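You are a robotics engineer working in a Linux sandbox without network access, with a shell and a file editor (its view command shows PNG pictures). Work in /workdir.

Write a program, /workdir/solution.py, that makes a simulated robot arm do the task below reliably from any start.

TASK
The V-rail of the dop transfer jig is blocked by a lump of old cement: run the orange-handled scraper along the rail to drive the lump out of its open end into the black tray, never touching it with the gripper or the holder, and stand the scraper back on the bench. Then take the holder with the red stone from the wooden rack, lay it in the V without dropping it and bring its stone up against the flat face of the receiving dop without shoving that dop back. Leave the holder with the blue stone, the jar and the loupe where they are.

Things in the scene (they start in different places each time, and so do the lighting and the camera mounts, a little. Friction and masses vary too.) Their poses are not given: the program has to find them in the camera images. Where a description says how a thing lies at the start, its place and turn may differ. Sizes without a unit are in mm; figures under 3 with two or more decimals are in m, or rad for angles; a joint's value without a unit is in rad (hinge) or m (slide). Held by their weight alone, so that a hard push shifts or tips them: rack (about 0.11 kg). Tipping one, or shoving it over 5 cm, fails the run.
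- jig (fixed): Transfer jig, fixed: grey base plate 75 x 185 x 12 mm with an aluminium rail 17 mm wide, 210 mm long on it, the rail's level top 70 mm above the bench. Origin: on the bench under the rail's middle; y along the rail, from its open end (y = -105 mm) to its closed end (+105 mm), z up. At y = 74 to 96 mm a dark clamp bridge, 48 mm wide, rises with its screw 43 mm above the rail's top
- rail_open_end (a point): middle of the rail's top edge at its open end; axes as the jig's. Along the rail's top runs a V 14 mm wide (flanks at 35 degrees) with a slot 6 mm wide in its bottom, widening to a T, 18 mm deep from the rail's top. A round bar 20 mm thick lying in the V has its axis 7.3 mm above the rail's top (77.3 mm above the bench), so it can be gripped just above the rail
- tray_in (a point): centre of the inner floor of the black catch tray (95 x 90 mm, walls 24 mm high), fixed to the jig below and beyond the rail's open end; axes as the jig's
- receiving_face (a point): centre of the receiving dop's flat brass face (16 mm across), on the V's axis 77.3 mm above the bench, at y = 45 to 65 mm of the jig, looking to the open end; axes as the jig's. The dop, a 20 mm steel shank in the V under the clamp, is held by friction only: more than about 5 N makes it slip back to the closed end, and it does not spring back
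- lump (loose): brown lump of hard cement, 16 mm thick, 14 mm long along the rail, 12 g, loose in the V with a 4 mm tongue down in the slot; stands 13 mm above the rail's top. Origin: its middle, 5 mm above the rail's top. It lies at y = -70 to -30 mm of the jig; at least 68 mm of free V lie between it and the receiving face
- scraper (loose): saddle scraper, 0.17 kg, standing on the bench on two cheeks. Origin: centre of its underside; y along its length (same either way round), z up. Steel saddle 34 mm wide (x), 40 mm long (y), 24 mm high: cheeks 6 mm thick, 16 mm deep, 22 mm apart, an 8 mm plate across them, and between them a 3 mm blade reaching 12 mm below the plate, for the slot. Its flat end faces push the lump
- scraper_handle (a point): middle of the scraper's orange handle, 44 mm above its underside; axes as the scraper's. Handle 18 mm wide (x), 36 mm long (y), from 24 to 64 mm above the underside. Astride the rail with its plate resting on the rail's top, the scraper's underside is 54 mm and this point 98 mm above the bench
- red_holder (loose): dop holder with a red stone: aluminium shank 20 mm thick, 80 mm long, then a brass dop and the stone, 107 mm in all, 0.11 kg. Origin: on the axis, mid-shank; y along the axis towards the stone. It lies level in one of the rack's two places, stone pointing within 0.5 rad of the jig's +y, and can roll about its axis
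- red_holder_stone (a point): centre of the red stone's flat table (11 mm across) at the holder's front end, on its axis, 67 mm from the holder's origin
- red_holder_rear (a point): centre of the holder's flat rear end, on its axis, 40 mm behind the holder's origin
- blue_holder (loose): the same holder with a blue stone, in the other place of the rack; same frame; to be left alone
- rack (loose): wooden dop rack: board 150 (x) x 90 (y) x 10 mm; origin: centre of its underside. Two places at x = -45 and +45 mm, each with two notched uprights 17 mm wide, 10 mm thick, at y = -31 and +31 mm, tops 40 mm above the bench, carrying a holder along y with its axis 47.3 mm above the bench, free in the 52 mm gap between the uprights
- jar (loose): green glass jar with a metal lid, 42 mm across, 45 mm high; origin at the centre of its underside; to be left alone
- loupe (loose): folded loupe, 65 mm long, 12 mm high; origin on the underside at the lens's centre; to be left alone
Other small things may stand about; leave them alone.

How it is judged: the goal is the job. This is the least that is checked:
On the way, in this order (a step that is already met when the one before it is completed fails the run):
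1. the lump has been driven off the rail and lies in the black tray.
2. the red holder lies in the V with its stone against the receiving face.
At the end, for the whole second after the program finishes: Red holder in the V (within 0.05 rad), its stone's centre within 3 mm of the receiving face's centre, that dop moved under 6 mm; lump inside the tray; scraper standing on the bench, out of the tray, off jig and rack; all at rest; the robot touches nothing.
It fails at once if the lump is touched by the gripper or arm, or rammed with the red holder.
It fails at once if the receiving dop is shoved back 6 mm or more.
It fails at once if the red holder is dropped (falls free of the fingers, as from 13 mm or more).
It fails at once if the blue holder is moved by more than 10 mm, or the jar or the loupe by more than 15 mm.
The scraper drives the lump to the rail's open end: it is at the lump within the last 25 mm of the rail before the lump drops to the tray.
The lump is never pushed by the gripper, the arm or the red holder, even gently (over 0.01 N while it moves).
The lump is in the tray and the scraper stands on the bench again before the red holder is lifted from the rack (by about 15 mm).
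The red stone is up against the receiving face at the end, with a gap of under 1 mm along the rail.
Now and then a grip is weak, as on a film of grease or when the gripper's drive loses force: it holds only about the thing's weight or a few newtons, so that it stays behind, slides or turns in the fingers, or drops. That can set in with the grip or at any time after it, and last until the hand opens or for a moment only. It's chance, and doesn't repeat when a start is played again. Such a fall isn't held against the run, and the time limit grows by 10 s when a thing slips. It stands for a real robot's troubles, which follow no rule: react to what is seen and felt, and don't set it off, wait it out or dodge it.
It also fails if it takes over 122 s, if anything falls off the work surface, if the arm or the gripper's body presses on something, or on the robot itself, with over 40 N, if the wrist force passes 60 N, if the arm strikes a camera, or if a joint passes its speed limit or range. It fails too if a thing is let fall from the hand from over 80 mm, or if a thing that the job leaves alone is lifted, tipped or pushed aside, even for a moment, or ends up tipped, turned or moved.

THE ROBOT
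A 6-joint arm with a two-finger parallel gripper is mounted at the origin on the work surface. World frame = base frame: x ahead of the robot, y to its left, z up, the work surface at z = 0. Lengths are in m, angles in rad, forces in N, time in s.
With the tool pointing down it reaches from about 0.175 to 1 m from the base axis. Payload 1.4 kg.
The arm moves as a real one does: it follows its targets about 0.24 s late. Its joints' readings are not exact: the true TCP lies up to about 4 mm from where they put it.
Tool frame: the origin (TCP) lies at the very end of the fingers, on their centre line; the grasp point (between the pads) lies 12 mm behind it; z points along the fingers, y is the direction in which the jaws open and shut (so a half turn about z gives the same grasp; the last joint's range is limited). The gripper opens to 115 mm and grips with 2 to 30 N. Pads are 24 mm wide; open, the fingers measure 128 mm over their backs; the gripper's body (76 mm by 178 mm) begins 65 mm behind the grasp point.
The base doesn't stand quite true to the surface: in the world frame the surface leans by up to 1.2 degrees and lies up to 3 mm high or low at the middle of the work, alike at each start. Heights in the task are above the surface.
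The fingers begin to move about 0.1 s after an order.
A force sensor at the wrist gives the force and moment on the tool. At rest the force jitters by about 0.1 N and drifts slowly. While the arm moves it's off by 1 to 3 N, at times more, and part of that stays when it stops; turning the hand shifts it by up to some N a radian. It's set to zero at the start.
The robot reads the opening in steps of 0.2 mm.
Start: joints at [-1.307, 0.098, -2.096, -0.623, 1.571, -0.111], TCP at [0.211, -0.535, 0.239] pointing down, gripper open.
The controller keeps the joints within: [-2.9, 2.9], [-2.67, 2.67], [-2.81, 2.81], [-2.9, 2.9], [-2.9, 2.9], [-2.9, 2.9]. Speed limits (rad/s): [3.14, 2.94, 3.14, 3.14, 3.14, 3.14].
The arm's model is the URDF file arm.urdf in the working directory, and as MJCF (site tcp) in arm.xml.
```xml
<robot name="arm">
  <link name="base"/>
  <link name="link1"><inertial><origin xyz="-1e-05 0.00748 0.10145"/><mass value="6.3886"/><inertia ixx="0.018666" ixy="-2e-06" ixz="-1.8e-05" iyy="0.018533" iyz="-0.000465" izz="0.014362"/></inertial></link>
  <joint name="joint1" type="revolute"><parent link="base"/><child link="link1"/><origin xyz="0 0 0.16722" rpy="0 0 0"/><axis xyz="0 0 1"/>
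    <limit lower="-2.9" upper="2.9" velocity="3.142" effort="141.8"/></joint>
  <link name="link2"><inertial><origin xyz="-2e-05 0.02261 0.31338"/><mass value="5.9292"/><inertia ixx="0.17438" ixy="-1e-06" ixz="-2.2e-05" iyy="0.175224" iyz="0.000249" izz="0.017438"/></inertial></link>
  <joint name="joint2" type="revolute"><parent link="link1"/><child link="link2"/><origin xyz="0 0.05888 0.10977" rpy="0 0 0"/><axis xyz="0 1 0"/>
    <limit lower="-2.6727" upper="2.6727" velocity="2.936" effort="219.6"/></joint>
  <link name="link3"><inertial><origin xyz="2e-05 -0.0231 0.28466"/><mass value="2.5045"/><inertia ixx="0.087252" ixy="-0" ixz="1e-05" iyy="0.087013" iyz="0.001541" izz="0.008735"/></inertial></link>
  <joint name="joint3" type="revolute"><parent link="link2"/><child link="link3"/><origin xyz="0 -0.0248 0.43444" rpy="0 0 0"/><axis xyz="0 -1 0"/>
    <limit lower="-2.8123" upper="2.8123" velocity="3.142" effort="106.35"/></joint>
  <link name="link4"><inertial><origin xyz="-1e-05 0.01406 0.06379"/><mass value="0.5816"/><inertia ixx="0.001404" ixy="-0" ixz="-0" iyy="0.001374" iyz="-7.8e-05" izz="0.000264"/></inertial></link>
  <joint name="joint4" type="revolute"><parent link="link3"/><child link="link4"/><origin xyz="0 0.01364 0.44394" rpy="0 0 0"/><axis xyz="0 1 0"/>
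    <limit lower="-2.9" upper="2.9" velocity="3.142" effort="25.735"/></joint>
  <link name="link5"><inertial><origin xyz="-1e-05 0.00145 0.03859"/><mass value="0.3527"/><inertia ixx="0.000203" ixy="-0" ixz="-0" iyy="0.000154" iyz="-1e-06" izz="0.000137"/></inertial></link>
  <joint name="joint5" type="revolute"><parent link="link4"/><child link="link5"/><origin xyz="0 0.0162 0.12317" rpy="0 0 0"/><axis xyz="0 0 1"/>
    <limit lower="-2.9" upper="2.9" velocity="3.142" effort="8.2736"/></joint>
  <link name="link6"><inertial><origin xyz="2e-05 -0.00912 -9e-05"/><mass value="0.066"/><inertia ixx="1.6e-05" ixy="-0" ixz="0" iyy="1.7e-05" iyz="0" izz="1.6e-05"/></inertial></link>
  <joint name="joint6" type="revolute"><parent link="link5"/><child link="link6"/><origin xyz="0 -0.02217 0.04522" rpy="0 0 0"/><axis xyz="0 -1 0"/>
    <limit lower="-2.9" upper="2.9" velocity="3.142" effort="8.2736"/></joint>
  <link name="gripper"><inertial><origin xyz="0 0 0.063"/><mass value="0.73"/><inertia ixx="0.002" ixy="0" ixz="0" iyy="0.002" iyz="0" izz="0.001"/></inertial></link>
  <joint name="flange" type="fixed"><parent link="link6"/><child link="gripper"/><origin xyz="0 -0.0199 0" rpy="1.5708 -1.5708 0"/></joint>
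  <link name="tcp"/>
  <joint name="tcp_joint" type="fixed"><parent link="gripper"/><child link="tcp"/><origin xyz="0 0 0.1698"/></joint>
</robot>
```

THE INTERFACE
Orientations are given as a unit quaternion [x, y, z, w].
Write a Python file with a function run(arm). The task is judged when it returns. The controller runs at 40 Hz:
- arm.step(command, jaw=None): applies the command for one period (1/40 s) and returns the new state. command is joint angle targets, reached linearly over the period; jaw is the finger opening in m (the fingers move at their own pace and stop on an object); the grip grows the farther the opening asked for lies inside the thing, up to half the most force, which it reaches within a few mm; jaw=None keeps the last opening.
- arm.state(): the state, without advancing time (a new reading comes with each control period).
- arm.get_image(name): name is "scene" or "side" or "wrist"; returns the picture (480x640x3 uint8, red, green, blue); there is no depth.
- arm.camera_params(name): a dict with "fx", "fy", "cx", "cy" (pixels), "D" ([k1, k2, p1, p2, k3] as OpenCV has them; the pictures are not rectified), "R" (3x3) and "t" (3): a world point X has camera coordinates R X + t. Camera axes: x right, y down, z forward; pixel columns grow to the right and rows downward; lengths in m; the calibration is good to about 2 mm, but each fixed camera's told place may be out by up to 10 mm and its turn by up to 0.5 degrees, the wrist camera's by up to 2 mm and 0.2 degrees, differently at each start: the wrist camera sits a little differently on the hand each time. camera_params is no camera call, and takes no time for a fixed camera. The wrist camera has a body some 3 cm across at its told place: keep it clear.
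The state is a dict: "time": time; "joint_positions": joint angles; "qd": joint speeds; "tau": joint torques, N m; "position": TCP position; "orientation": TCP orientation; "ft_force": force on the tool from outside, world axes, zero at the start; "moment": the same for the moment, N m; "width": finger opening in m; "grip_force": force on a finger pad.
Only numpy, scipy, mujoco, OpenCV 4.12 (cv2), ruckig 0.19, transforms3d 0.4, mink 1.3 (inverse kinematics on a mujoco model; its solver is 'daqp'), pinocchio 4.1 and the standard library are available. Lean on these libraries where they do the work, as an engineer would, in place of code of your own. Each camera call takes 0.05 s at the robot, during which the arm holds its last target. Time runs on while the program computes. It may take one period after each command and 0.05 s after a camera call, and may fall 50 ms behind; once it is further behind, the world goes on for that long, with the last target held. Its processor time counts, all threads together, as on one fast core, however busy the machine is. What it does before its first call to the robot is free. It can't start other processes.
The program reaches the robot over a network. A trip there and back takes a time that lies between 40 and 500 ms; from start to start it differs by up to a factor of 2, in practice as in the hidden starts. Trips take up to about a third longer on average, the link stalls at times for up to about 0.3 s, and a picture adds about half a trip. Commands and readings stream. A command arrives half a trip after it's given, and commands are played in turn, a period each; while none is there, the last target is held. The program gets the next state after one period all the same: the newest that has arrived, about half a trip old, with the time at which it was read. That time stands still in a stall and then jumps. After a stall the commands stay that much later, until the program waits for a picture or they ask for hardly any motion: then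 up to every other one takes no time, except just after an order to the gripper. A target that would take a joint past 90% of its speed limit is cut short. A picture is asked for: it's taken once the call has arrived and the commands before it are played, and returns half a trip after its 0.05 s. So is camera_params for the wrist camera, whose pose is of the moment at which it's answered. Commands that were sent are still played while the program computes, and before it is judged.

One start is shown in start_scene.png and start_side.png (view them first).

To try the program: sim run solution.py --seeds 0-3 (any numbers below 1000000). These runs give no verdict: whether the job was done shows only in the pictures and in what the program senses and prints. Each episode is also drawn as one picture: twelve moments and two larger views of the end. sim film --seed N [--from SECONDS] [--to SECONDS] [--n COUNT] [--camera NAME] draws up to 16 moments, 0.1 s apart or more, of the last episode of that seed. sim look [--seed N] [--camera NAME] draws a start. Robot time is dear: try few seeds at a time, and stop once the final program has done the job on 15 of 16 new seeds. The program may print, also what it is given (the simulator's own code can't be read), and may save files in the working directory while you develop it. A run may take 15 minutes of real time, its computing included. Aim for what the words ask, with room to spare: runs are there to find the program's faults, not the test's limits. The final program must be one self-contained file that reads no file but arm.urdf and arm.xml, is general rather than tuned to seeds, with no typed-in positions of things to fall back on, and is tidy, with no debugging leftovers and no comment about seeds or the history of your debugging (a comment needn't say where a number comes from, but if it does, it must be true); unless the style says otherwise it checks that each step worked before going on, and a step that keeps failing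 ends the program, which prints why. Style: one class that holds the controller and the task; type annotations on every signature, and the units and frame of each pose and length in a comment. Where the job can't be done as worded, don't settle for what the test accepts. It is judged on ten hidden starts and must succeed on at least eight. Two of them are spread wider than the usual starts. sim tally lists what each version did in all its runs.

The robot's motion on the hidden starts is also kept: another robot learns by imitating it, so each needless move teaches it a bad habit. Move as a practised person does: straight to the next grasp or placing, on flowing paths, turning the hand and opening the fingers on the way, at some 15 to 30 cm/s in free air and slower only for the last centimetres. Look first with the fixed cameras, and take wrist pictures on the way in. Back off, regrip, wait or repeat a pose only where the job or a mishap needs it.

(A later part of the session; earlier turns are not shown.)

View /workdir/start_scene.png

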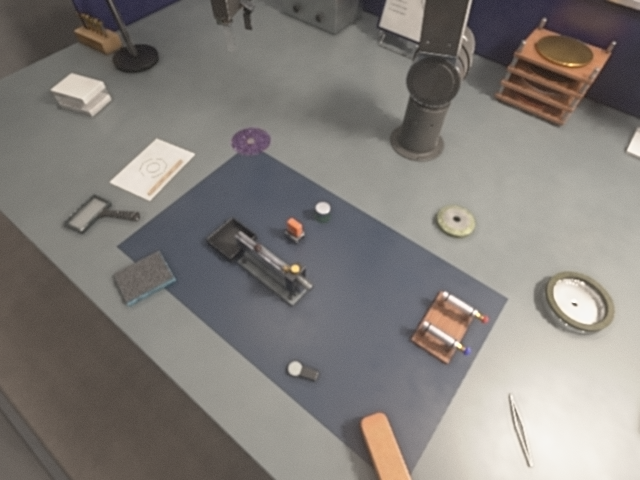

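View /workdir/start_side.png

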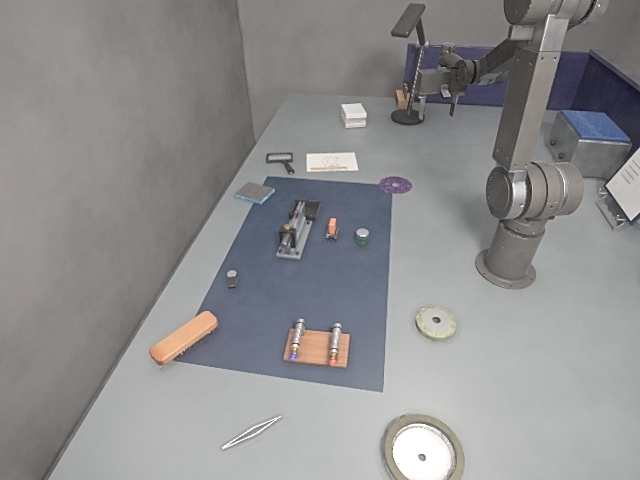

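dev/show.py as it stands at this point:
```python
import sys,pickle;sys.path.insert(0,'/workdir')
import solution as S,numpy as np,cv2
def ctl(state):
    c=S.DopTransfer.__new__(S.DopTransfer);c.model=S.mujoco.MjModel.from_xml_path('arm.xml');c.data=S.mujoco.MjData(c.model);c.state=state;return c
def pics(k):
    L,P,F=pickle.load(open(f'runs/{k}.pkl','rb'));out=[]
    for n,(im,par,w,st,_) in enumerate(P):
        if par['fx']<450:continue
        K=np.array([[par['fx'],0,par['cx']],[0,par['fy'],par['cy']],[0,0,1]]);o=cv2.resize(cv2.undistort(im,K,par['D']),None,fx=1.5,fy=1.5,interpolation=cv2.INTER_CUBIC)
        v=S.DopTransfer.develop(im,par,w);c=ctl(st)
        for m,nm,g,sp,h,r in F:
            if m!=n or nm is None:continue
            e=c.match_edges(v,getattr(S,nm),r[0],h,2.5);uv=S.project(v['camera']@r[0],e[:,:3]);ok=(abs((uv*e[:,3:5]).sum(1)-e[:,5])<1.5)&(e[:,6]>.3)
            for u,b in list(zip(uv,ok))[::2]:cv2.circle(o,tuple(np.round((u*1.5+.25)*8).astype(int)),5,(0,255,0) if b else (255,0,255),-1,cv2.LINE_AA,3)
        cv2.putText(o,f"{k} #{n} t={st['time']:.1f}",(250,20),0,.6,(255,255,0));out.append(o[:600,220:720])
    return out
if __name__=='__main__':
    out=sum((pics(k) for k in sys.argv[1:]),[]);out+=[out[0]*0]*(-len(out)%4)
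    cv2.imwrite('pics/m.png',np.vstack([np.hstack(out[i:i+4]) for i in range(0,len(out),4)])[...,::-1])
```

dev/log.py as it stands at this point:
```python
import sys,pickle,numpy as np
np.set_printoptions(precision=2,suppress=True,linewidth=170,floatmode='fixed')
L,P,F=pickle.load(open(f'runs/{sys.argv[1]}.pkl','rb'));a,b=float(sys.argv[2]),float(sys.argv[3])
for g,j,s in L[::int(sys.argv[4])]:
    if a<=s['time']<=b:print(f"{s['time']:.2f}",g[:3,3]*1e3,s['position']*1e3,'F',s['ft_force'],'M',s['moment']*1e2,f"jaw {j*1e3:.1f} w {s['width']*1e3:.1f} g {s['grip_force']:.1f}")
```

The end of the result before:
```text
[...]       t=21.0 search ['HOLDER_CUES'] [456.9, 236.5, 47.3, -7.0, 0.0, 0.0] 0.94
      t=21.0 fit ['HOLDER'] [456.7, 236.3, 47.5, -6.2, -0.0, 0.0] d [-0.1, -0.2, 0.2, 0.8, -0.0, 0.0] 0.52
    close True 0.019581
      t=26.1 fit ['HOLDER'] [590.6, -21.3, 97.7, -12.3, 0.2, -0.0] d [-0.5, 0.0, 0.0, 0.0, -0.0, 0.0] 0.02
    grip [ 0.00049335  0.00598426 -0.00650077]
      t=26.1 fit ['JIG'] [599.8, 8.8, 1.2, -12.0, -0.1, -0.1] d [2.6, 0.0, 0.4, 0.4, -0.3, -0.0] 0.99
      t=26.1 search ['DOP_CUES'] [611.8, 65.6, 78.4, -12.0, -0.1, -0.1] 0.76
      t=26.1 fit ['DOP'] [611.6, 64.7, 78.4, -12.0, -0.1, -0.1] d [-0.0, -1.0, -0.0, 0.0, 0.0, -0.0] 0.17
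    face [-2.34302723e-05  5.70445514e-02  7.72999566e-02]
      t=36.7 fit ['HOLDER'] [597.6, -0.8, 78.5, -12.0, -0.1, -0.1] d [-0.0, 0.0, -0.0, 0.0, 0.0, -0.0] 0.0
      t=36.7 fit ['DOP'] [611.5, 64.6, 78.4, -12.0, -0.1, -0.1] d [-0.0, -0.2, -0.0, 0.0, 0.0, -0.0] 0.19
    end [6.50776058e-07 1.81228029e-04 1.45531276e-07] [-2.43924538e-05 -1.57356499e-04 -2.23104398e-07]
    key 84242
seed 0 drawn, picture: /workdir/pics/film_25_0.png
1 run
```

```bash
cd /workdir; python dev/show.py 84242; python dev/log.py 84242 5 18 5;python dev/log.py 84242 22 37 5
```

View /workdir/pics/m.png

View /workdir/pics/film_25_0.png

```text
5.25 [ 546.01 -206.02  115.96] [ 545.69 -206.37  116.21] F [-0.12 -0.43  0.00] M [-1.68 -0.08  0.22] jaw 42.0 w 60.0 g 0.0
5.37 [ 546.51 -207.12  113.95] [ 545.83 -206.19  116.10] F [ 0.06 -0.07 -0.02] M [ 0.04 -0.11 -0.10] jaw 42.0 w 60.0 g 0.0
5.49 [ 548.55 -211.67  105.67] [ 545.92 -206.09  116.05] F [ 0.09 -0.18  0.04] M [-0.60  0.74 -0.21] jaw 42.0 w 60.0 g 0.0
5.62 [ 551.90 -219.11   91.86] [ 545.96 -206.03  116.02] F [-0.06 -0.06  0.04] M [ 0.67 -0.43 -0.81] jaw 42.0 w 60.0 g 0.0
5.71 [ 554.62 -225.15   77.68] [ 545.98 -206.01  116.02] F [ 0.07 -0.19 -0.03] M [-0.72  0.38  1.20] jaw 42.0 w 59.5 g 0.0
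5.88 [ 555.64 -227.42   65.07] [ 546.07 -206.04  115.94] F [ 0.13 -0.24  0.12] M [-0.97  0.19 -0.35] jaw 42.0 w 43.4 g 0.0
5.99 [ 555.73 -227.62   53.59] [ 546.78 -206.44  114.91] F [0.49 0.62 0.38] M [ 1.56  0.78 -0.43] jaw 42.0 w 42.1 g 0.0
6.12 [ 555.74 -227.62   45.10] [ 548.69 -209.43  109.54] F [-0.11  0.47  0.33] M [ 2.45 -0.10 -0.16] jaw 42.0 w 42.1 g 0.0
6.25 [ 555.74 -227.63   41.92] [ 551.26 -214.88   99.21] F [-0.73 -0.16  0.44] M [ 1.15 -0.46  0.74] jaw 42.0 w 42.1 g 0.0
6.33 [ 555.74 -227.63   41.65] [ 552.79 -218.41   91.41] F [-0.78 -0.43  1.11] M [ 1.88 -0.98  0.66] jaw 10.0 w 42.1 g 0.0
6.50 [ 555.74 -227.63   41.65] [ 555.14 -224.18   72.83] F [-1.03 -0.29 -0.36] M [0.31 0.86 0.92] jaw 10.0 w 42.1 g 0.0
6.62 [ 555.74 -227.63   41.65] [ 555.68 -225.85   60.78] F [-0.39  0.13  0.11] M [ 2.18  0.41 -0.14] jaw 10.0 w 42.1 g 0.0
6.72 [ 555.74 -227.63   41.65] [ 555.58 -226.48   52.67] F [0.35 0.05 0.10] M [ 1.03 -1.24  0.22] jaw 10.0 w 42.1 g 0.0
6.85 [ 555.74 -227.63   41.65] [ 555.47 -226.96   46.12] F [0.36 0.11 0.05] M [0.01 0.22 1.18] jaw 10.0 w 42.1 g 0.0
6.95 [ 555.74 -227.63   41.65] [ 555.66 -227.30   43.94] F [-0.24  0.20  0.24] M [1.84 0.67 0.05] jaw 10.0 w 38.6 g 0.0
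7.12 [ 555.74 -227.63   41.65] [ 556.07 -227.78   43.10] F [-1.01  0.84  2.86] M [12.73 20.72 -1.10] jaw 10.0 w 17.9 g 15.0
7.24 [ 555.74 -227.63   43.20] [ 556.40 -227.96   43.10] F [-0.98  0.93  4.21] M [11.86 32.95 -0.92] jaw 10.0 w 17.9 g 15.0
7.37 [ 555.74 -227.63   55.18] [ 556.63 -228.09   43.09] F [-1.43  0.95  6.38] M [15.39 43.51 -1.06] jaw 10.0 w 17.9 g 15.0
7.49 [ 555.74 -227.61   81.96] [ 556.70 -228.13   43.09] F [-1.39  0.83  6.44] M [16.04 44.67 -2.64] jaw 10.0 w 17.9 g 15.0
7.62 [ 556.07 -224.92  112.31] [ 556.71 -228.13   43.09] F [-1.46  0.90  6.41] M [16.31 46.61 -2.93] jaw 10.0 w 17.9 g 15.0
7.75 [ 557.90 -210.10  130.94] [ 556.70 -228.13   43.09] F [-1.46  0.89  6.46] M [16.75 45.70 -1.68] jaw 10.0 w 17.9 g 15.0
7.86 [ 561.40 -181.69  136.07] [ 555.97 -227.78   43.16] F [ 0.35  0.13 -1.59] M [-0.23 -1.19 -0.29] jaw 10.0 w 17.9 g 15.0
7.99 [ 565.43 -149.04  137.00] [ 554.40 -227.03   50.75] F [-1.03 -0.37 -2.78] M [ 1.73  0.52 -0.65] jaw 10.0 w 17.9 g 15.0
8.12 [ 569.47 -116.29  137.83] [ 554.71 -227.20   73.50] F [-0.81  0.25 -1.59] M [1.06 1.66 0.12] jaw 10.0 w 17.9 g 15.0
8.22 [573.50 -83.55 138.67] [ 555.43 -226.45   93.10] F [-0.85  0.38 -1.20] M [-1.42  1.99  0.42] jaw 10.0 w 17.9 g 15.0
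8.37 [577.54 -50.80 139.50] [ 558.19 -217.43  119.41] F [-0.61 -1.84 -1.29] M [-6.47  0.84  0.12] jaw 10.0 w 17.9 g 15.0
8.47 [581.39 -19.57 140.29] [ 560.88 -201.05  130.32] F [-0.92 -0.92 -0.66] M [-4.59  0.54  1.44] jaw 10.0 w 17.9 g 15.0
8.62 [583.98   1.40 140.83] [ 564.16 -170.04  135.72] F [ 0.21 -1.59 -2.26] M [-1.05  1.80 -0.12] jaw 10.0 w 17.9 g 15.0
8.74 [584.77   7.83 140.99] [ 567.79 -139.10  137.60] F [ 1.12 -0.06 -1.19] M [0.80 0.49 0.03] jaw 10.0 w 17.9 g 15.0
8.88 [584.81   8.14 141.00] [ 572.08 -104.91  138.94] F [-0.32 -0.12 -2.82] M [0.22 0.34 0.84] jaw 10.0 w 17.9 g 15.0
8.97 [584.81   8.14 141.00] [575.34 -78.97 139.75] F [ 0.03 -1.15 -0.43] M [-0.77 -1.09 -0.27] jaw 10.0 w 17.9 g 15.0
9.12 [584.81   8.14 141.00] [578.97 -43.20 140.14] F [-0.53 -0.40 -1.04] M [ 3.58 -0.65 -0.45] jaw 10.0 w 17.9 g 15.0
9.92 [584.88   8.09 140.93] [584.73   7.60 141.03] F [ 0.25 -0.35 -1.47] M [-0.90 -0.57  0.83] jaw 10.0 w 17.9 g 15.0
10.05 [586.46   7.19 139.42] [584.77   7.89 141.03] F [ 0.11 -0.40 -1.52] M [-0.70  0.08 -1.04] jaw 10.0 w 17.9 g 15.0
10.21 [590.95   4.61 134.64] [584.79   8.05 141.01] F [ 0.21 -0.35 -1.47] M [-0.81 -0.84  0.30] jaw 10.0 w 17.9 g 15.0
10.34 [594.96   2.30 128.13] [584.80   8.11 141.00] F [ 0.29 -0.44 -1.45] M [-0.84 -1.02  0.66] jaw 10.0 w 17.9 g 15.0
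10.47 [596.01   1.69 122.10] [584.80   8.13 141.00] F [ 0.37 -0.32 -1.33] M [-1.29 -0.42 -0.64] jaw 10.0 w 17.9 g 15.0
10.61 [596.01   1.68 116.85] [585.07   8.10 140.72] F [ 0.27 -0.57 -1.37] M [ 0.38 -0.02 -0.09] jaw 10.0 w 17.9 g 15.0
10.73 [595.99   1.69 112.57] [586.57   7.79 139.18] F [ 0.23 -0.30 -1.32] M [ 2.03  0.35 -0.40] jaw 10.0 w 17.9 g 15.0
10.83 [595.97   1.69 108.82] [589.33   6.36 136.59] F [-0.07 -0.29 -1.55] M [ 1.25 -0.30 -0.02] jaw 10.0 w 17.9 g 15.0
10.98 [595.95   1.69 105.13] [593.37   3.66 129.94] F [ 0.58 -0.36 -1.66] M [ 0.55 -1.39  0.30] jaw 10.0 w 17.9 g 15.0
11.10 [595.81   1.09 101.74] [594.73   2.48 124.19] F [ 0.19 -0.76 -1.92] M [-0.89 -1.46  1.00] jaw 10.0 w 17.9 g 15.0
11.19 [595.08  -2.17  99.72] [595.21   2.08 120.30] F [-0.27  0.19 -1.95] M [0.69 0.21 0.05] jaw 10.0 w 17.9 g 15.0
11.36 [593.70  -8.43  99.23] [596.26   1.77 114.92] F [-0.05 -0.22 -1.60] M [ 0.34 -0.09  0.41] jaw 10.0 w 17.9 g 15.0
11.43 [592.12 -15.62  99.22] [596.50   1.71 112.67] F [ 0.45 -0.24 -2.09] M [ 0.53 -1.62  0.05] jaw 10.0 w 17.9 g 15.0
11.60 [590.54 -22.84  99.23] [596.14   1.66 107.25] F [ 0.02  0.02 -1.40] M [ 0.39 -0.72 -0.50] jaw 10.0 w 17.9 g 15.0
11.69 [588.95 -30.05  99.23] [595.93   1.29 104.51] F [ 0.21 -0.38 -1.18] M [ 1.73 -1.73 -0.05] jaw 10.0 w 17.9 g 15.0
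11.84 [587.36 -37.26  99.23] [595.24  -1.34 101.21] F [ 0.20 -0.22 -1.65] M [ 1.56 -1.31  1.49] jaw 10.0 w 17.9 g 15.0
11.97 [585.78 -44.48  99.24] [594.17  -6.30  99.96] F [ 0.51 -0.24 -1.77] M [ 1.97 -0.35 -0.44] jaw 10.0 w 17.9 g 15.0
12.10 [584.20 -51.68  99.24] [592.70 -12.49  99.00] F [ 0.32  0.06 -1.85] M [ 0.39 -2.05  0.56] jaw 10.0 w 17.9 g 15.0
12.19 [582.71 -58.43  99.24] [591.47 -17.46  98.50] F [ 0.31 -0.17 -1.83] M [ 1.20 -1.32  0.71] jaw 10.0 w 17.9 g 15.0
12.36 [581.56 -63.70  99.24] [589.62 -26.83  98.93] F [ 0.55  0.60 -1.84] M [ 1.15 -0.57 -0.24] jaw 10.0 w 17.9 g 15.0
12.47 [580.69 -67.65  99.25] [588.38 -33.01  99.21] F [ 0.02  0.77 -1.44] M [ 0.93 -1.27 -0.06] jaw 10.0 w 17.9 g 15.0
12.60 [579.88 -71.30  99.25] [586.69 -40.66  99.25] F [ 0.59  0.67 -1.33] M [ 2.34 -1.96 -0.20] jaw 10.0 w 17.9 g 15.0
12.72 [579.18 -74.48  99.25] [585.21 -47.34  99.23] F [ 0.07 -0.17 -1.82] M [ 0.71 -0.77  0.62] jaw 10.0 w 17.9 g 15.0
12.83 [578.82 -76.14  99.25] [583.80 -53.73  99.24] F [-0.02  0.02 -1.25] M [ 0.05 -0.88 -0.05] jaw 10.0 w 17.9 g 15.0
12.98 [578.75 -76.44  99.25] [582.27 -60.70  99.25] F [ 0.38 -0.40 -1.40] M [ 0.42 -0.75 -0.33] jaw 10.0 w 17.9 g 15.0
13.11 [578.75 -76.44  99.25] [581.25 -65.29  99.25] F [ 0.37  0.40 -1.67] M [ 2.20 -0.98  0.14] jaw 10.0 w 17.9 g 15.0
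13.22 [578.75 -76.44  99.25] [580.43 -68.99  99.25] F [ 0.17 -0.19 -1.63] M [-0.00 -1.37  1.00] jaw 10.0 w 17.9 g 15.0
13.96 [578.75 -76.44  99.25] [578.78 -76.32  99.25] F [ 0.05  0.07 -1.46] M [0.89 0.27 0.36] jaw 10.0 w 17.9 g 15.0
14.12 [578.76 -76.44 100.18] [578.77 -76.39  99.25] F [ 0.20  0.14 -1.66] M [-0.26 -0.11 -0.69] jaw 10.0 w 17.9 g 15.0
14.27 [578.78 -76.46 105.34] [578.76 -76.42  99.25] F [ 0.05  0.02 -1.55] M [ 1.67 -1.29  0.65] jaw 10.0 w 17.9 g 15.0
14.40 [578.38 -79.17 115.10] [578.75 -76.44  99.25] F [ 0.27  0.07 -1.67] M [ 1.20 -1.60  0.63] jaw 10.0 w 17.9 g 15.0
14.50 [576.09 -94.03 122.76] [578.75 -76.44  99.25] F [ 0.18  0.17 -1.61] M [ 0.90 -0.56  0.60] jaw 10.0 w 17.9 g 15.0
14.59 [ 571.74 -122.55  124.94] [578.76 -76.44  99.26] F [ 0.21  0.17 -1.72] M [ 0.84 -0.72  0.21] jaw 10.0 w 17.9 g 15.0
14.76 [ 566.75 -155.32  125.00] [578.78 -76.46 100.14] F [ 0.26  0.04 -1.79] M [ 1.12 -0.42  0.42] jaw 10.0 w 17.9 g 15.0
14.86 [ 561.79 -187.88  124.71] [578.12 -76.36 102.21] F [-0.05 -0.20 -2.18] M [ 0.52 -1.23  0.15] jaw 10.0 w 17.9 g 15.0
15.01 [ 557.77 -214.29  118.61] [577.83 -78.52 110.00] F [-0.13  0.05 -2.16] M [ 5.20 -1.05 -0.32] jaw 10.0 w 17.9 g 15.0
15.15 [ 555.97 -226.11   98.78] [577.09 -90.34 119.22] F [-0.43  1.42 -1.54] M [ 5.89 -1.86  0.49] jaw 10.0 w 17.9 g 15.0
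15.28 [ 555.74 -227.63   72.27] [ 574.25 -111.68  123.75] F [ 0.56  0.59 -1.86] M [ 4.08 -1.65  0.08] jaw 10.0 w 17.9 g 15.0
15.35 [ 555.74 -227.63   54.23] [ 571.81 -128.04  124.85] F [ 0.73 -0.29 -2.72] M [ 3.36 -1.26  0.65] jaw 10.0 w 17.9 g 15.0
15.53 [ 555.74 -227.63   46.34] [ 565.90 -170.49  126.57] F [-0.21 -0.20 -1.48] M [-1.65 -0.32  0.95] jaw 10.0 w 17.9 g 15.0
15.62 [ 555.74 -227.63   43.03] [ 562.90 -191.14  124.36] F [ 1.76 -0.62 -0.47] M [-2.94  0.55  0.10] jaw 10.0 w 17.9 g 15.0
15.77 [ 555.74 -227.63   41.73] [ 559.90 -214.80  110.57] F [ 0.32 -0.56 -0.93] M [-4.95  1.41  0.23] jaw 10.0 w 17.9 g 15.0
15.90 [ 555.74 -227.63   41.37] [ 557.76 -223.63   87.55] F [ 0.44 -0.02 -1.92] M [-1.02  0.63  0.44] jaw 10.0 w 17.9 g 15.0
16.00 [ 555.74 -227.63   41.35] [ 556.48 -225.99   70.73] F [-0.26 -0.03 -1.27] M [-0.94  0.56  0.43] jaw 10.0 w 17.9 g 15.0
16.12 [ 555.74 -227.63   41.35] [ 555.64 -226.94   56.37] F [ 0.09  0.08 -2.18] M [0.55 1.88 0.04] jaw 10.0 w 17.9 g 15.0
16.27 [ 555.74 -227.63   41.35] [ 555.94 -227.39   48.18] F [ 0.07 -0.11 -1.69] M [2.01 0.38 0.02] jaw 45.0 w 17.9 g 15.0
16.39 [ 555.74 -227.63   41.35] [ 556.21 -227.61   45.28] F [-0.50 -0.25 -1.47] M [-0.27  2.21 -0.13] jaw 45.0 w 17.9 g 15.0
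17.28 [ 555.74 -227.63   41.37] [ 555.87 -227.71   41.43] F [0.03 0.06 0.05] M [ 0.85  0.43 -0.37] jaw 45.0 w 45.0 g 0.0
17.41 [ 555.74 -227.63   44.00] [ 555.81 -227.68   41.39] F [ 0.11 -0.07 -0.08] M [ 1.17 -0.41  0.10] jaw 45.0 w 45.0 g 0.0
17.53 [ 555.74 -227.63   58.46] [ 555.78 -227.66   41.36] F [ 0.02 -0.14 -0.22] M [-0.32 -0.04  0.47] jaw 45.0 w 45.0 g 0.0
17.67 [ 555.74 -227.63   86.18] [ 555.75 -227.65   41.34] F [-0.12 -0.21 -0.04] M [-0.27 -0.57 -1.42] jaw 45.0 w 45.0 g 0.0
17.79 [ 555.57 -226.88  117.32] [ 555.74 -227.64   41.33] F [-0.12 -0.13 -0.16] M [ 0.26  1.25 -0.61] jaw 45.0 w 45.0 g 0.0
17.89 [ 553.50 -218.00  140.55] [ 555.64 -227.59   41.25] F [ 0.03  0.20 -0.09] M [0.49 1.34 0.71] jaw 45.0 w 45.0 g 0.0
22.07 [457.38 242.25  40.98] [453.47 234.74  92.80] F [-0.40 -1.36  0.78] M [0.40 1.12 0.71] jaw 45.0 w 45.0 g 0.0
22.15 [457.38 242.25  40.98] [454.47 236.87  83.33] F [-0.40 -0.74 -0.40] M [0.07 1.61 1.15] jaw 12.0 w 45.0 g 0.0
22.15 [457.38 242.25  40.98] [454.47 236.87  83.33] F [-0.40 -0.74 -0.40] M [0.07 1.61 1.15] jaw 12.0 w 45.0 g 0.0
22.45 [457.38 242.25  40.98] [456.10 241.25  50.57] F [-0.55 -0.48 -0.10] M [-0.44  2.21  2.01] jaw 12.0 w 45.0 g 0.0
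22.58 [457.38 242.25  40.98] [456.55 241.71  44.54] F [-0.74 -0.96 -0.04] M [-0.23  2.25  1.05] jaw 12.0 w 45.0 g 0.0
22.68 [457.38 242.25  40.98] [457.22 242.05  43.40] F [-0.59 -1.13  0.02] M [-1.13  1.83  0.20] jaw 12.0 w 45.0 g 0.0
22.81 [457.38 242.25  40.98] [457.72 242.31  42.79] F [-0.55 -0.79 -0.00] M [-1.29  2.09 -0.26] jaw 12.0 w 41.5 g 0.0
22.96 [457.38 242.25  40.98] [457.62 242.32  41.93] F [-2.06 -1.54  1.40] M [-8.09 37.88  0.45] jaw 12.0 w 19.9 g 1.2
23.08 [457.38 242.25  41.29] [457.83 242.44  41.85] F [-2.30 -1.68  4.75] M [-13.31  34.22  -2.47] jaw 12.0 w 19.6 g 15.0
23.20 [457.38 242.25  47.77] [457.86 242.45  41.67] F [-0.33 -0.90  0.61] M [-1.74 -5.51 -1.35] jaw 12.0 w 19.8 g 3.9
23.30 [457.38 242.25  68.91] [457.68 242.38  41.27] F [ 0.14 -0.94  0.46] M [ -0.69 -11.90  -0.23] jaw 12.0 w 19.9 g 2.4
23.39 [457.52 241.98 100.08] [457.62 242.36  41.10] F [ 0.14 -0.93  0.27] M [ -1.18 -11.74   0.19] jaw 12.0 w 19.9 g 2.4
23.57 [460.53 236.21 126.61] [457.61 242.35  41.09] F [ 0.25 -0.91  0.39] M [ -0.76 -11.87   0.06] jaw 12.0 w 19.9 g 2.4
23.70 [470.33 217.41 138.47] [457.01 242.12  41.04] F [-0.42 -0.99 -0.21] M [-0.77 -9.37  1.72] jaw 12.0 w 19.9 g 2.4
23.81 [484.93 189.41 140.00] [456.67 241.99  45.14] F [ 0.81 -0.77 -0.97] M [ -1.37 -11.90   1.02] jaw 12.0 w 19.9 g 2.4
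23.96 [500.24 160.05 140.00] [456.54 241.95  63.58] F [ 0.66 -1.11 -0.67] M [-0.28  0.46  0.70] jaw 12.0 w 13.4 g 0.0
24.02 [515.54 130.70 140.00] [456.42 241.91  74.55] F [-0.90 -0.26 -0.84] M [-0.54  0.64  1.43] jaw 12.0 w 12.4 g 0.0
24.06 [530.85 101.34 140.00] [456.56 241.84  83.28] F [-1.29 -0.27 -1.20] M [0.14 3.53 0.78] jaw 12.0 w 12.1 g 0.0
24.31 [546.16  71.98 140.00] [467.61 226.01 129.06] F [-0.28 -0.86  0.73] M [3.14 3.81 0.54] jaw 12.0 w 12.1 g 0.0
24.44 [561.46  42.63 140.00] [478.84 203.81 137.22] F [-1.32 -1.98  0.50] M [-3.07  2.15  0.55] jaw 12.0 w 12.1 g 0.0
24.56 [576.42  13.94 139.28] [485.66 189.22 138.83] F [-0.44 -0.91  0.96] M [-1.74  1.44  0.14] jaw 12.0 w 12.1 g 0.0
24.71 [587.55  -7.41 130.64] [493.45 173.14 139.61] F [-1.66 -0.63 -0.09] M [2.52 3.49 0.97] jaw 12.0 w 12.1 g 0.0
24.83 [591.73 -15.42 110.19] [505.39 151.24 140.13] F [-0.50 -0.10 -0.69] M [1.64 2.78 0.92] jaw 12.0 w 12.1 g 0.0
24.96 [592.08 -16.09  93.54] [519.49 124.87 140.21] F [-0.66 -0.04 -0.17] M [-0.14  1.26  0.46] jaw 12.0 w 12.1 g 0.0
25.08 [592.08 -16.09  89.35] [534.38  96.68 140.21] F [-0.26 -0.46 -1.04] M [0.52 1.92 0.99] jaw 12.0 w 12.1 g 0.0
25.19 [592.08 -16.09  89.25] [547.53  71.67 140.22] F [-0.63 -1.76  0.17] M [-0.52  2.18  1.58] jaw 12.0 w 12.1 g 0.0
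25.33 [592.08 -16.09  89.25] [564.77  39.13 139.97] F [-1.54 -1.64  0.02] M [-1.66  0.86  0.27] jaw 12.0 w 12.1 g 0.0
26.16 [592.08 -16.09  89.25] [592.38 -15.61  91.09] F [-0.40 -1.13 -0.05] M [-1.11  0.97  0.67] jaw 12.0 w 12.1 g 0.0
26.32 [592.17 -15.84  89.06] [592.26 -15.89  90.09] F [-0.78 -0.97 -0.01] M [0.37 1.94 1.57] jaw 12.0 w 12.1 g 0.0
26.45 [592.89 -13.92  87.57] [592.17 -16.00  89.64] F [-0.76 -1.05  0.02] M [-1.44  2.76  0.40] jaw 12.0 w 12.1 g 0.0
26.56 [594.50  -9.62  84.24] [592.13 -16.05  89.46] F [-0.75 -0.81  0.01] M [-1.66  3.15  1.02] jaw 12.0 w 12.1 g 0.0
26.70 [596.44  -4.45  80.21] [592.11 -16.08  89.36] F [-0.80 -0.95 -0.00] M [-0.84  2.32  1.51] jaw 12.0 w 12.1 g 0.0
26.82 [597.90  -0.56  77.09] [592.10 -16.08  89.30] F [-0.80 -1.09  0.05] M [-0.25  2.46  2.26] jaw 12.0 w 12.1 g 0.0
26.92 [598.44   0.90  75.69] [592.14 -16.08  89.16] F [-0.80 -1.01 -0.05] M [-1.10  3.51  1.01] jaw 12.0 w 12.1 g 0.0
26.92 [598.49   1.02  75.24] [592.14 -16.08  89.16] F [-0.80 -1.01 -0.05] M [-1.10  3.51  1.01] jaw 12.0 w 12.1 g 0.0
27.18 [598.49   1.02  74.87] [594.00 -12.00  85.78] F [-0.82 -1.08  0.50] M [0.28 0.53 0.67] jaw 12.0 w 12.1 g 0.0
27.32 [598.49   1.02  74.49] [595.37  -7.36  82.00] F [-0.21 -0.56 -0.47] M [0.66 1.49 0.14] jaw 12.0 w 12.1 g 0.0
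27.45 [598.49   1.02  74.12] [596.14  -4.59  79.77] F [-0.50 -0.91  0.44] M [0.20 2.21 1.62] jaw 12.0 w 12.1 g 0.0
27.54 [598.49   1.02  73.75] [596.99  -2.95  78.98] F [-0.39 -0.83  0.17] M [-0.46  2.51  1.21] jaw 12.0 w 12.1 g 0.0
27.68 [598.49   1.02  73.38] [597.89  -0.76  77.23] F [-0.84 -0.73 -0.29] M [-0.59  1.81  1.12] jaw 12.0 w 12.1 g 0.0
27.82 [598.49   1.02  73.01] [598.18   0.41  75.81] F [-0.69 -0.93  0.07] M [-0.83  3.16  0.90] jaw 12.0 w 12.1 g 0.0
27.93 [598.49   1.02  72.64] [598.36   0.73  75.34] F [-1.00 -1.04  0.09] M [-0.83  3.41  1.06] jaw 12.0 w 12.1 g 0.0
28.07 [598.49   1.02  72.27] [598.49   0.86  74.96] F [-0.74 -0.98  0.17] M [0.19 2.84 0.99] jaw 12.0 w 12.1 g 0.0
28.18 [598.49   1.02  71.90] [598.51   0.93  74.55] F [-0.81 -0.89 -0.00] M [0.47 3.33 1.79] jaw 12.0 w 12.1 g 0.0
28.26 [598.49   1.02  71.53] [598.50   0.95  74.29] F [-0.97 -0.80 -0.08] M [0.76 1.70 1.45] jaw 12.0 w 12.1 g 0.0
28.42 [598.49   1.02  71.16] [598.50   0.99  73.76] F [-0.86 -0.84  0.33] M [-0.02  2.78  1.98] jaw 12.0 w 12.1 g 0.0
28.42 [598.50   1.02  70.79] [598.50   0.99  73.76] F [-0.86 -0.84  0.33] M [-0.02  2.78  1.98] jaw 12.0 w 12.1 g 0.0
28.66 [598.50   1.02  70.42] [598.51   1.01  73.03] F [-0.36 -0.92  0.20] M [-0.08  1.52 -0.23] jaw 12.0 w 12.1 g 0.0
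28.80 [598.50   1.02  70.13] [598.52   1.01  72.62] F [-0.39 -0.78  0.17] M [-0.38  1.06  0.96] jaw 12.0 w 12.1 g 0.0
28.95 [598.50   1.02  69.99] [598.57   1.01  72.25] F [-2.57 -0.53  3.50] M [ 3.02 44.30  0.97] jaw 12.0 w 12.1 g 1.7
29.07 [598.50   1.02  69.99] [598.62   1.00  72.22] F [-5.15 -0.47  6.33] M [ 9.65 97.84  1.54] jaw 12.0 w 12.1 g 3.1
29.19 [598.50   1.02  69.99] [598.68   1.00  72.18] F [-8.76 -0.44 10.69] M [ 12.47 168.15   1.24] jaw 12.0 w 12.1 g 5.2
29.32 [598.50   1.02  69.99] [598.74   1.00  72.14] F [-12.24  -0.36  15.19] M [ 14.39 241.71   1.00] jaw 12.0 w 12.1 g 7.4
29.45 [598.50   1.02  69.99] [598.80   0.99  72.10] F [-15.91  -0.02  19.32] M [ 18.61 312.27   2.38] jaw 12.0 w 12.1 g 9.6
29.57 [598.50   1.02  69.99] [598.86   0.98  72.06] F [-19.59   0.05  23.67] M [ 21.56 387.91   2.15] jaw 12.0 w 12.3 g 11.8
29.69 [598.50   1.02  69.99] [598.89   0.98  72.04] F [-21.03   0.10  25.78] M [ 23.33 419.20   2.90] jaw 12.0 w 12.3 g 12.9
29.79 [598.50   1.02  69.99] [598.90   0.98  72.03] F [-21.69   0.25  26.48] M [ 24.41 430.58   4.38] jaw 12.0 w 12.3 g 13.2
29.94 [598.50   1.02  69.99] [598.90   0.98  72.03] F [-21.91   0.24  26.91] M [ 25.01 438.33   2.25] jaw 12.0 w 12.3 g 13.4
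30.07 [598.50   1.02  69.99] [598.90   0.98  72.03] F [-21.99   0.21  27.12] M [ 24.25 439.49   2.85] jaw 12.0 w 12.3 g 13.5
30.15 [598.50   1.02  69.99] [598.90   0.98  72.03] F [-22.12   0.11  27.16] M [ 24.43 439.30   3.65] jaw 12.0 w 12.3 g 13.5
31.01 [598.50   1.02  69.99] [598.90   0.98  72.03] F [-22.02   0.22  27.16] M [ 25.46 440.18   2.90] jaw 18.0 w 12.3 g 13.5
31.11 [598.50   1.02  69.99] [598.90   0.98  72.03] F [-22.05   0.18  27.16] M [ 23.93 440.49   3.82] jaw 18.0 w 12.3 g 13.5
31.24 [598.50   1.02  69.99] [598.90   0.98  72.03] F [-22.05   0.27  27.17] M [ 25.61 440.53   2.57] jaw 18.0 w 12.3 g 13.5
31.38 [598.50   1.02  69.99] [598.90   0.98  72.03] F [-22.03   0.28  27.26] M [ 23.95 440.23   3.01] jaw 18.5 w 12.3 g 13.5
31.50 [598.50   1.02  69.99] [599.69   0.87  72.32] F [ 1.06 -1.23  2.36] M [-10.89 -28.96   1.40] jaw 18.5 w 15.2 g 1.1
31.64 [598.50   1.02  69.99] [600.80   0.69  72.26] F [-2.83 -2.26 10.37] M [-24.71  53.55   3.52] jaw 18.5 w 17.9 g 5.1
31.75 [598.50   1.02  69.99] [600.84   0.68  72.28] F [-1.04 -2.41  8.81] M [-29.61  18.76   3.20] jaw 19.0 w 17.9 g 4.3
31.82 [598.50   1.02  69.99] [600.84   0.68  72.28] F [-0.85 -2.50  8.79] M [-28.58  17.67   3.05] jaw 19.0 w 17.9 g 4.3
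32.02 [598.50   1.02  69.99] [601.01   0.64  72.33] F [ 2.10 -2.86  5.50] M [-36.89 -41.52   3.58] jaw 19.0 w 18.5 g 2.6
32.14 [598.50   1.02  69.99] [601.03   0.64  72.31] F [ 2.05 -2.94  6.48] M [-38.69 -40.37   3.80] jaw 19.0 w 18.5 g 3.1
32.25 [598.50   1.02  69.99] [601.03   0.64  72.31] F [ 2.11 -2.91  6.42] M [-38.39 -39.33   2.20] jaw 19.5 w 18.5 g 3.1
32.38 [598.50   1.02  69.99] [601.03   0.64  72.31] F [ 2.04 -2.89  6.33] M [-38.42 -40.71   3.47] jaw 19.5 w 18.5 g 3.1
32.51 [598.50   1.02  69.99] [601.09   0.65  72.33] F [ 3.40 -2.44  4.74] M [-30.38 -67.76   2.04] jaw 19.5 w 18.8 g 2.3
32.59 [598.50   1.02  69.99] [601.12   0.65  72.31] F [ 3.17 -2.97  6.74] M [-35.40 -63.12   2.31] jaw 19.5 w 18.8 g 3.3
32.73 [598.50   1.02  69.99] [601.12   0.65  72.31] F [ 3.28 -2.98  6.67] M [-37.06 -65.41   3.33] jaw 19.5 w 19.0 g 3.3
32.86 [598.50   1.02  69.99] [601.14   0.66  72.32] F [ 4.23 -2.80  5.66] M [-35.94 -83.01   2.74] jaw 19.5 w 19.2 g 2.7
33.00 [598.50   1.02  69.99] [601.15   0.67  72.33] F [ 4.57 -2.85  5.77] M [-34.42 -90.69   2.87] jaw 19.5 w 19.4 g 2.7
33.12 [598.50   1.02  69.99] [601.15   0.67  72.32] F [ 4.71 -2.80  5.67] M [-35.26 -93.32   1.90] jaw 19.5 w 19.4 g 2.7
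33.27 [598.51   1.09  69.99] [601.15   0.67  72.32] F [ 4.74 -2.94  5.60] M [-35.10 -93.89   3.09] jaw 19.5 w 19.4 g 2.7
33.33 [598.56   1.33  69.99] [601.15   0.67  72.32] F [ 4.62 -2.83  5.56] M [-34.92 -93.08   1.82] jaw 19.5 w 19.4 g 2.7
33.47 [598.64   1.67  69.99] [601.15   0.67  72.32] F [ 4.64 -2.93  5.74] M [-35.56 -93.63   2.53] jaw 19.5 w 19.4 g 2.7
33.58 [598.71   2.04  69.99] [601.15   0.67  72.32] F [ 4.80 -2.77  5.59] M [-35.85 -94.04   2.68] jaw 19.5 w 19.4 g 2.7
33.75 [598.79   2.40  69.99] [601.15   0.67  72.32] F [ 4.74 -2.93  5.63] M [-35.06 -92.78   2.40] jaw 19.5 w 19.4 g 2.7
33.88 [598.87   2.77  69.99] [601.15   0.67  72.32] F [ 4.70 -2.95  5.57] M [-36.64 -94.29   3.41] jaw 19.5 w 19.4 g 2.7
33.99 [598.95   3.13  69.99] [601.15   0.67  72.32] F [ 4.71 -3.07  5.60] M [-37.79 -92.45   3.58] jaw 19.5 w 19.4 g 2.7
34.13 [599.03   3.50  69.99] [601.18   0.67  72.31] F [ 3.19 -3.46  7.01] M [-44.72 -63.49   2.90] jaw 19.5 w 19.4 g 3.4
34.24 [599.10   3.86  69.99] [601.19   0.68  72.31] F [ 2.77 -4.42  7.27] M [-64.53 -53.32   5.76] jaw 19.5 w 19.4 g 3.5
34.36 [599.18   4.23  69.99] [601.20   0.69  72.30] F [ 2.16 -5.30  7.77] M [-81.73 -40.04   7.06] jaw 19.5 w 19.4 g 3.8
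34.48 [599.26   4.59  69.99] [601.21   0.71  72.30] F [ 1.41 -6.34  8.23] M [-99.53 -25.65   8.10] jaw 19.5 w 19.4 g 4.0
34.64 [599.34   4.96  69.99] [601.22   0.73  72.29] F [ 0.41 -7.72  8.96] M [-125.16   -6.32   11.04] jaw 19.5 w 19.4 g 4.3
34.77 [599.41   5.32  69.99] [601.23   0.74  72.29] F [-0.15 -8.59  9.48] M [-143.55    5.66   11.34] jaw 19.5 w 19.4 g 4.6
34.83 [599.49   5.66  69.99] [601.24   0.75  72.28] F [-0.44 -9.14  9.90] M [-153.41   11.80   11.98] jaw 19.5 w 19.4 g 4.7
35.00 [599.53   5.86  69.99] [601.25   0.77  72.27] F [ -1.36 -10.65  10.36] M [-179.69   29.73   13.65] jaw 19.5 w 19.4 g 5.1
35.10 [599.54   5.91  69.99] [601.26   0.78  72.27] F [ -1.74 -11.48  10.92] M [-196.31   38.69   15.29] jaw 19.5 w 19.4 g 5.3
35.26 [599.54   5.91  69.99] [601.27   0.79  72.26] F [ -2.58 -12.78  11.46] M [-217.80   54.02   18.01] jaw 19.5 w 19.6 g 5.6
35.36 [599.54   5.91  69.99] [601.31   1.02  72.27] F [ -2.43 -11.76  11.41] M [-199.23   50.35   15.28] jaw 19.5 w 19.6 g 5.5
35.50 [599.54   5.91  69.99] [601.39   1.47  72.26] F [ -2.64 -12.09  11.56] M [-202.92   54.68   15.69] jaw 19.5 w 19.6 g 5.6
35.60 [599.54   5.91  69.99] [601.43   1.66  72.26] F [ -2.72 -12.09  11.47] M [-203.75   56.35   14.93] jaw 19.5 w 19.6 g 5.6
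35.76 [599.54   5.91  69.99] [601.45   1.80  72.26] F [ -2.61 -12.05  11.48] M [-203.71   55.27   16.57] jaw 36.0 w 19.6 g 5.7
35.87 [599.54   5.91  69.99] [601.46   1.83  72.26] F [ -2.80 -12.18  11.52] M [-206.41   57.36   16.35] jaw 36.0 w 19.6 g 5.7
36.72 [599.54   5.91  69.99] [598.90   6.29  69.07] F [-0.74 -0.87  0.09] M [-1.11  2.91  1.15] jaw 36.0 w 36.1 g 0.0
36.84 [599.54   5.91  71.53] [598.90   6.29  69.07] F [-0.73 -0.92  0.06] M [0.23 2.89 1.07] jaw 36.0 w 36.1 g 0.0
36.96 [599.54   5.91  83.49] [598.90   6.29  69.07] F [-0.66 -0.80  0.20] M [-0.14  3.12  0.81] jaw 36.0 w 36.1 g 0.0
```

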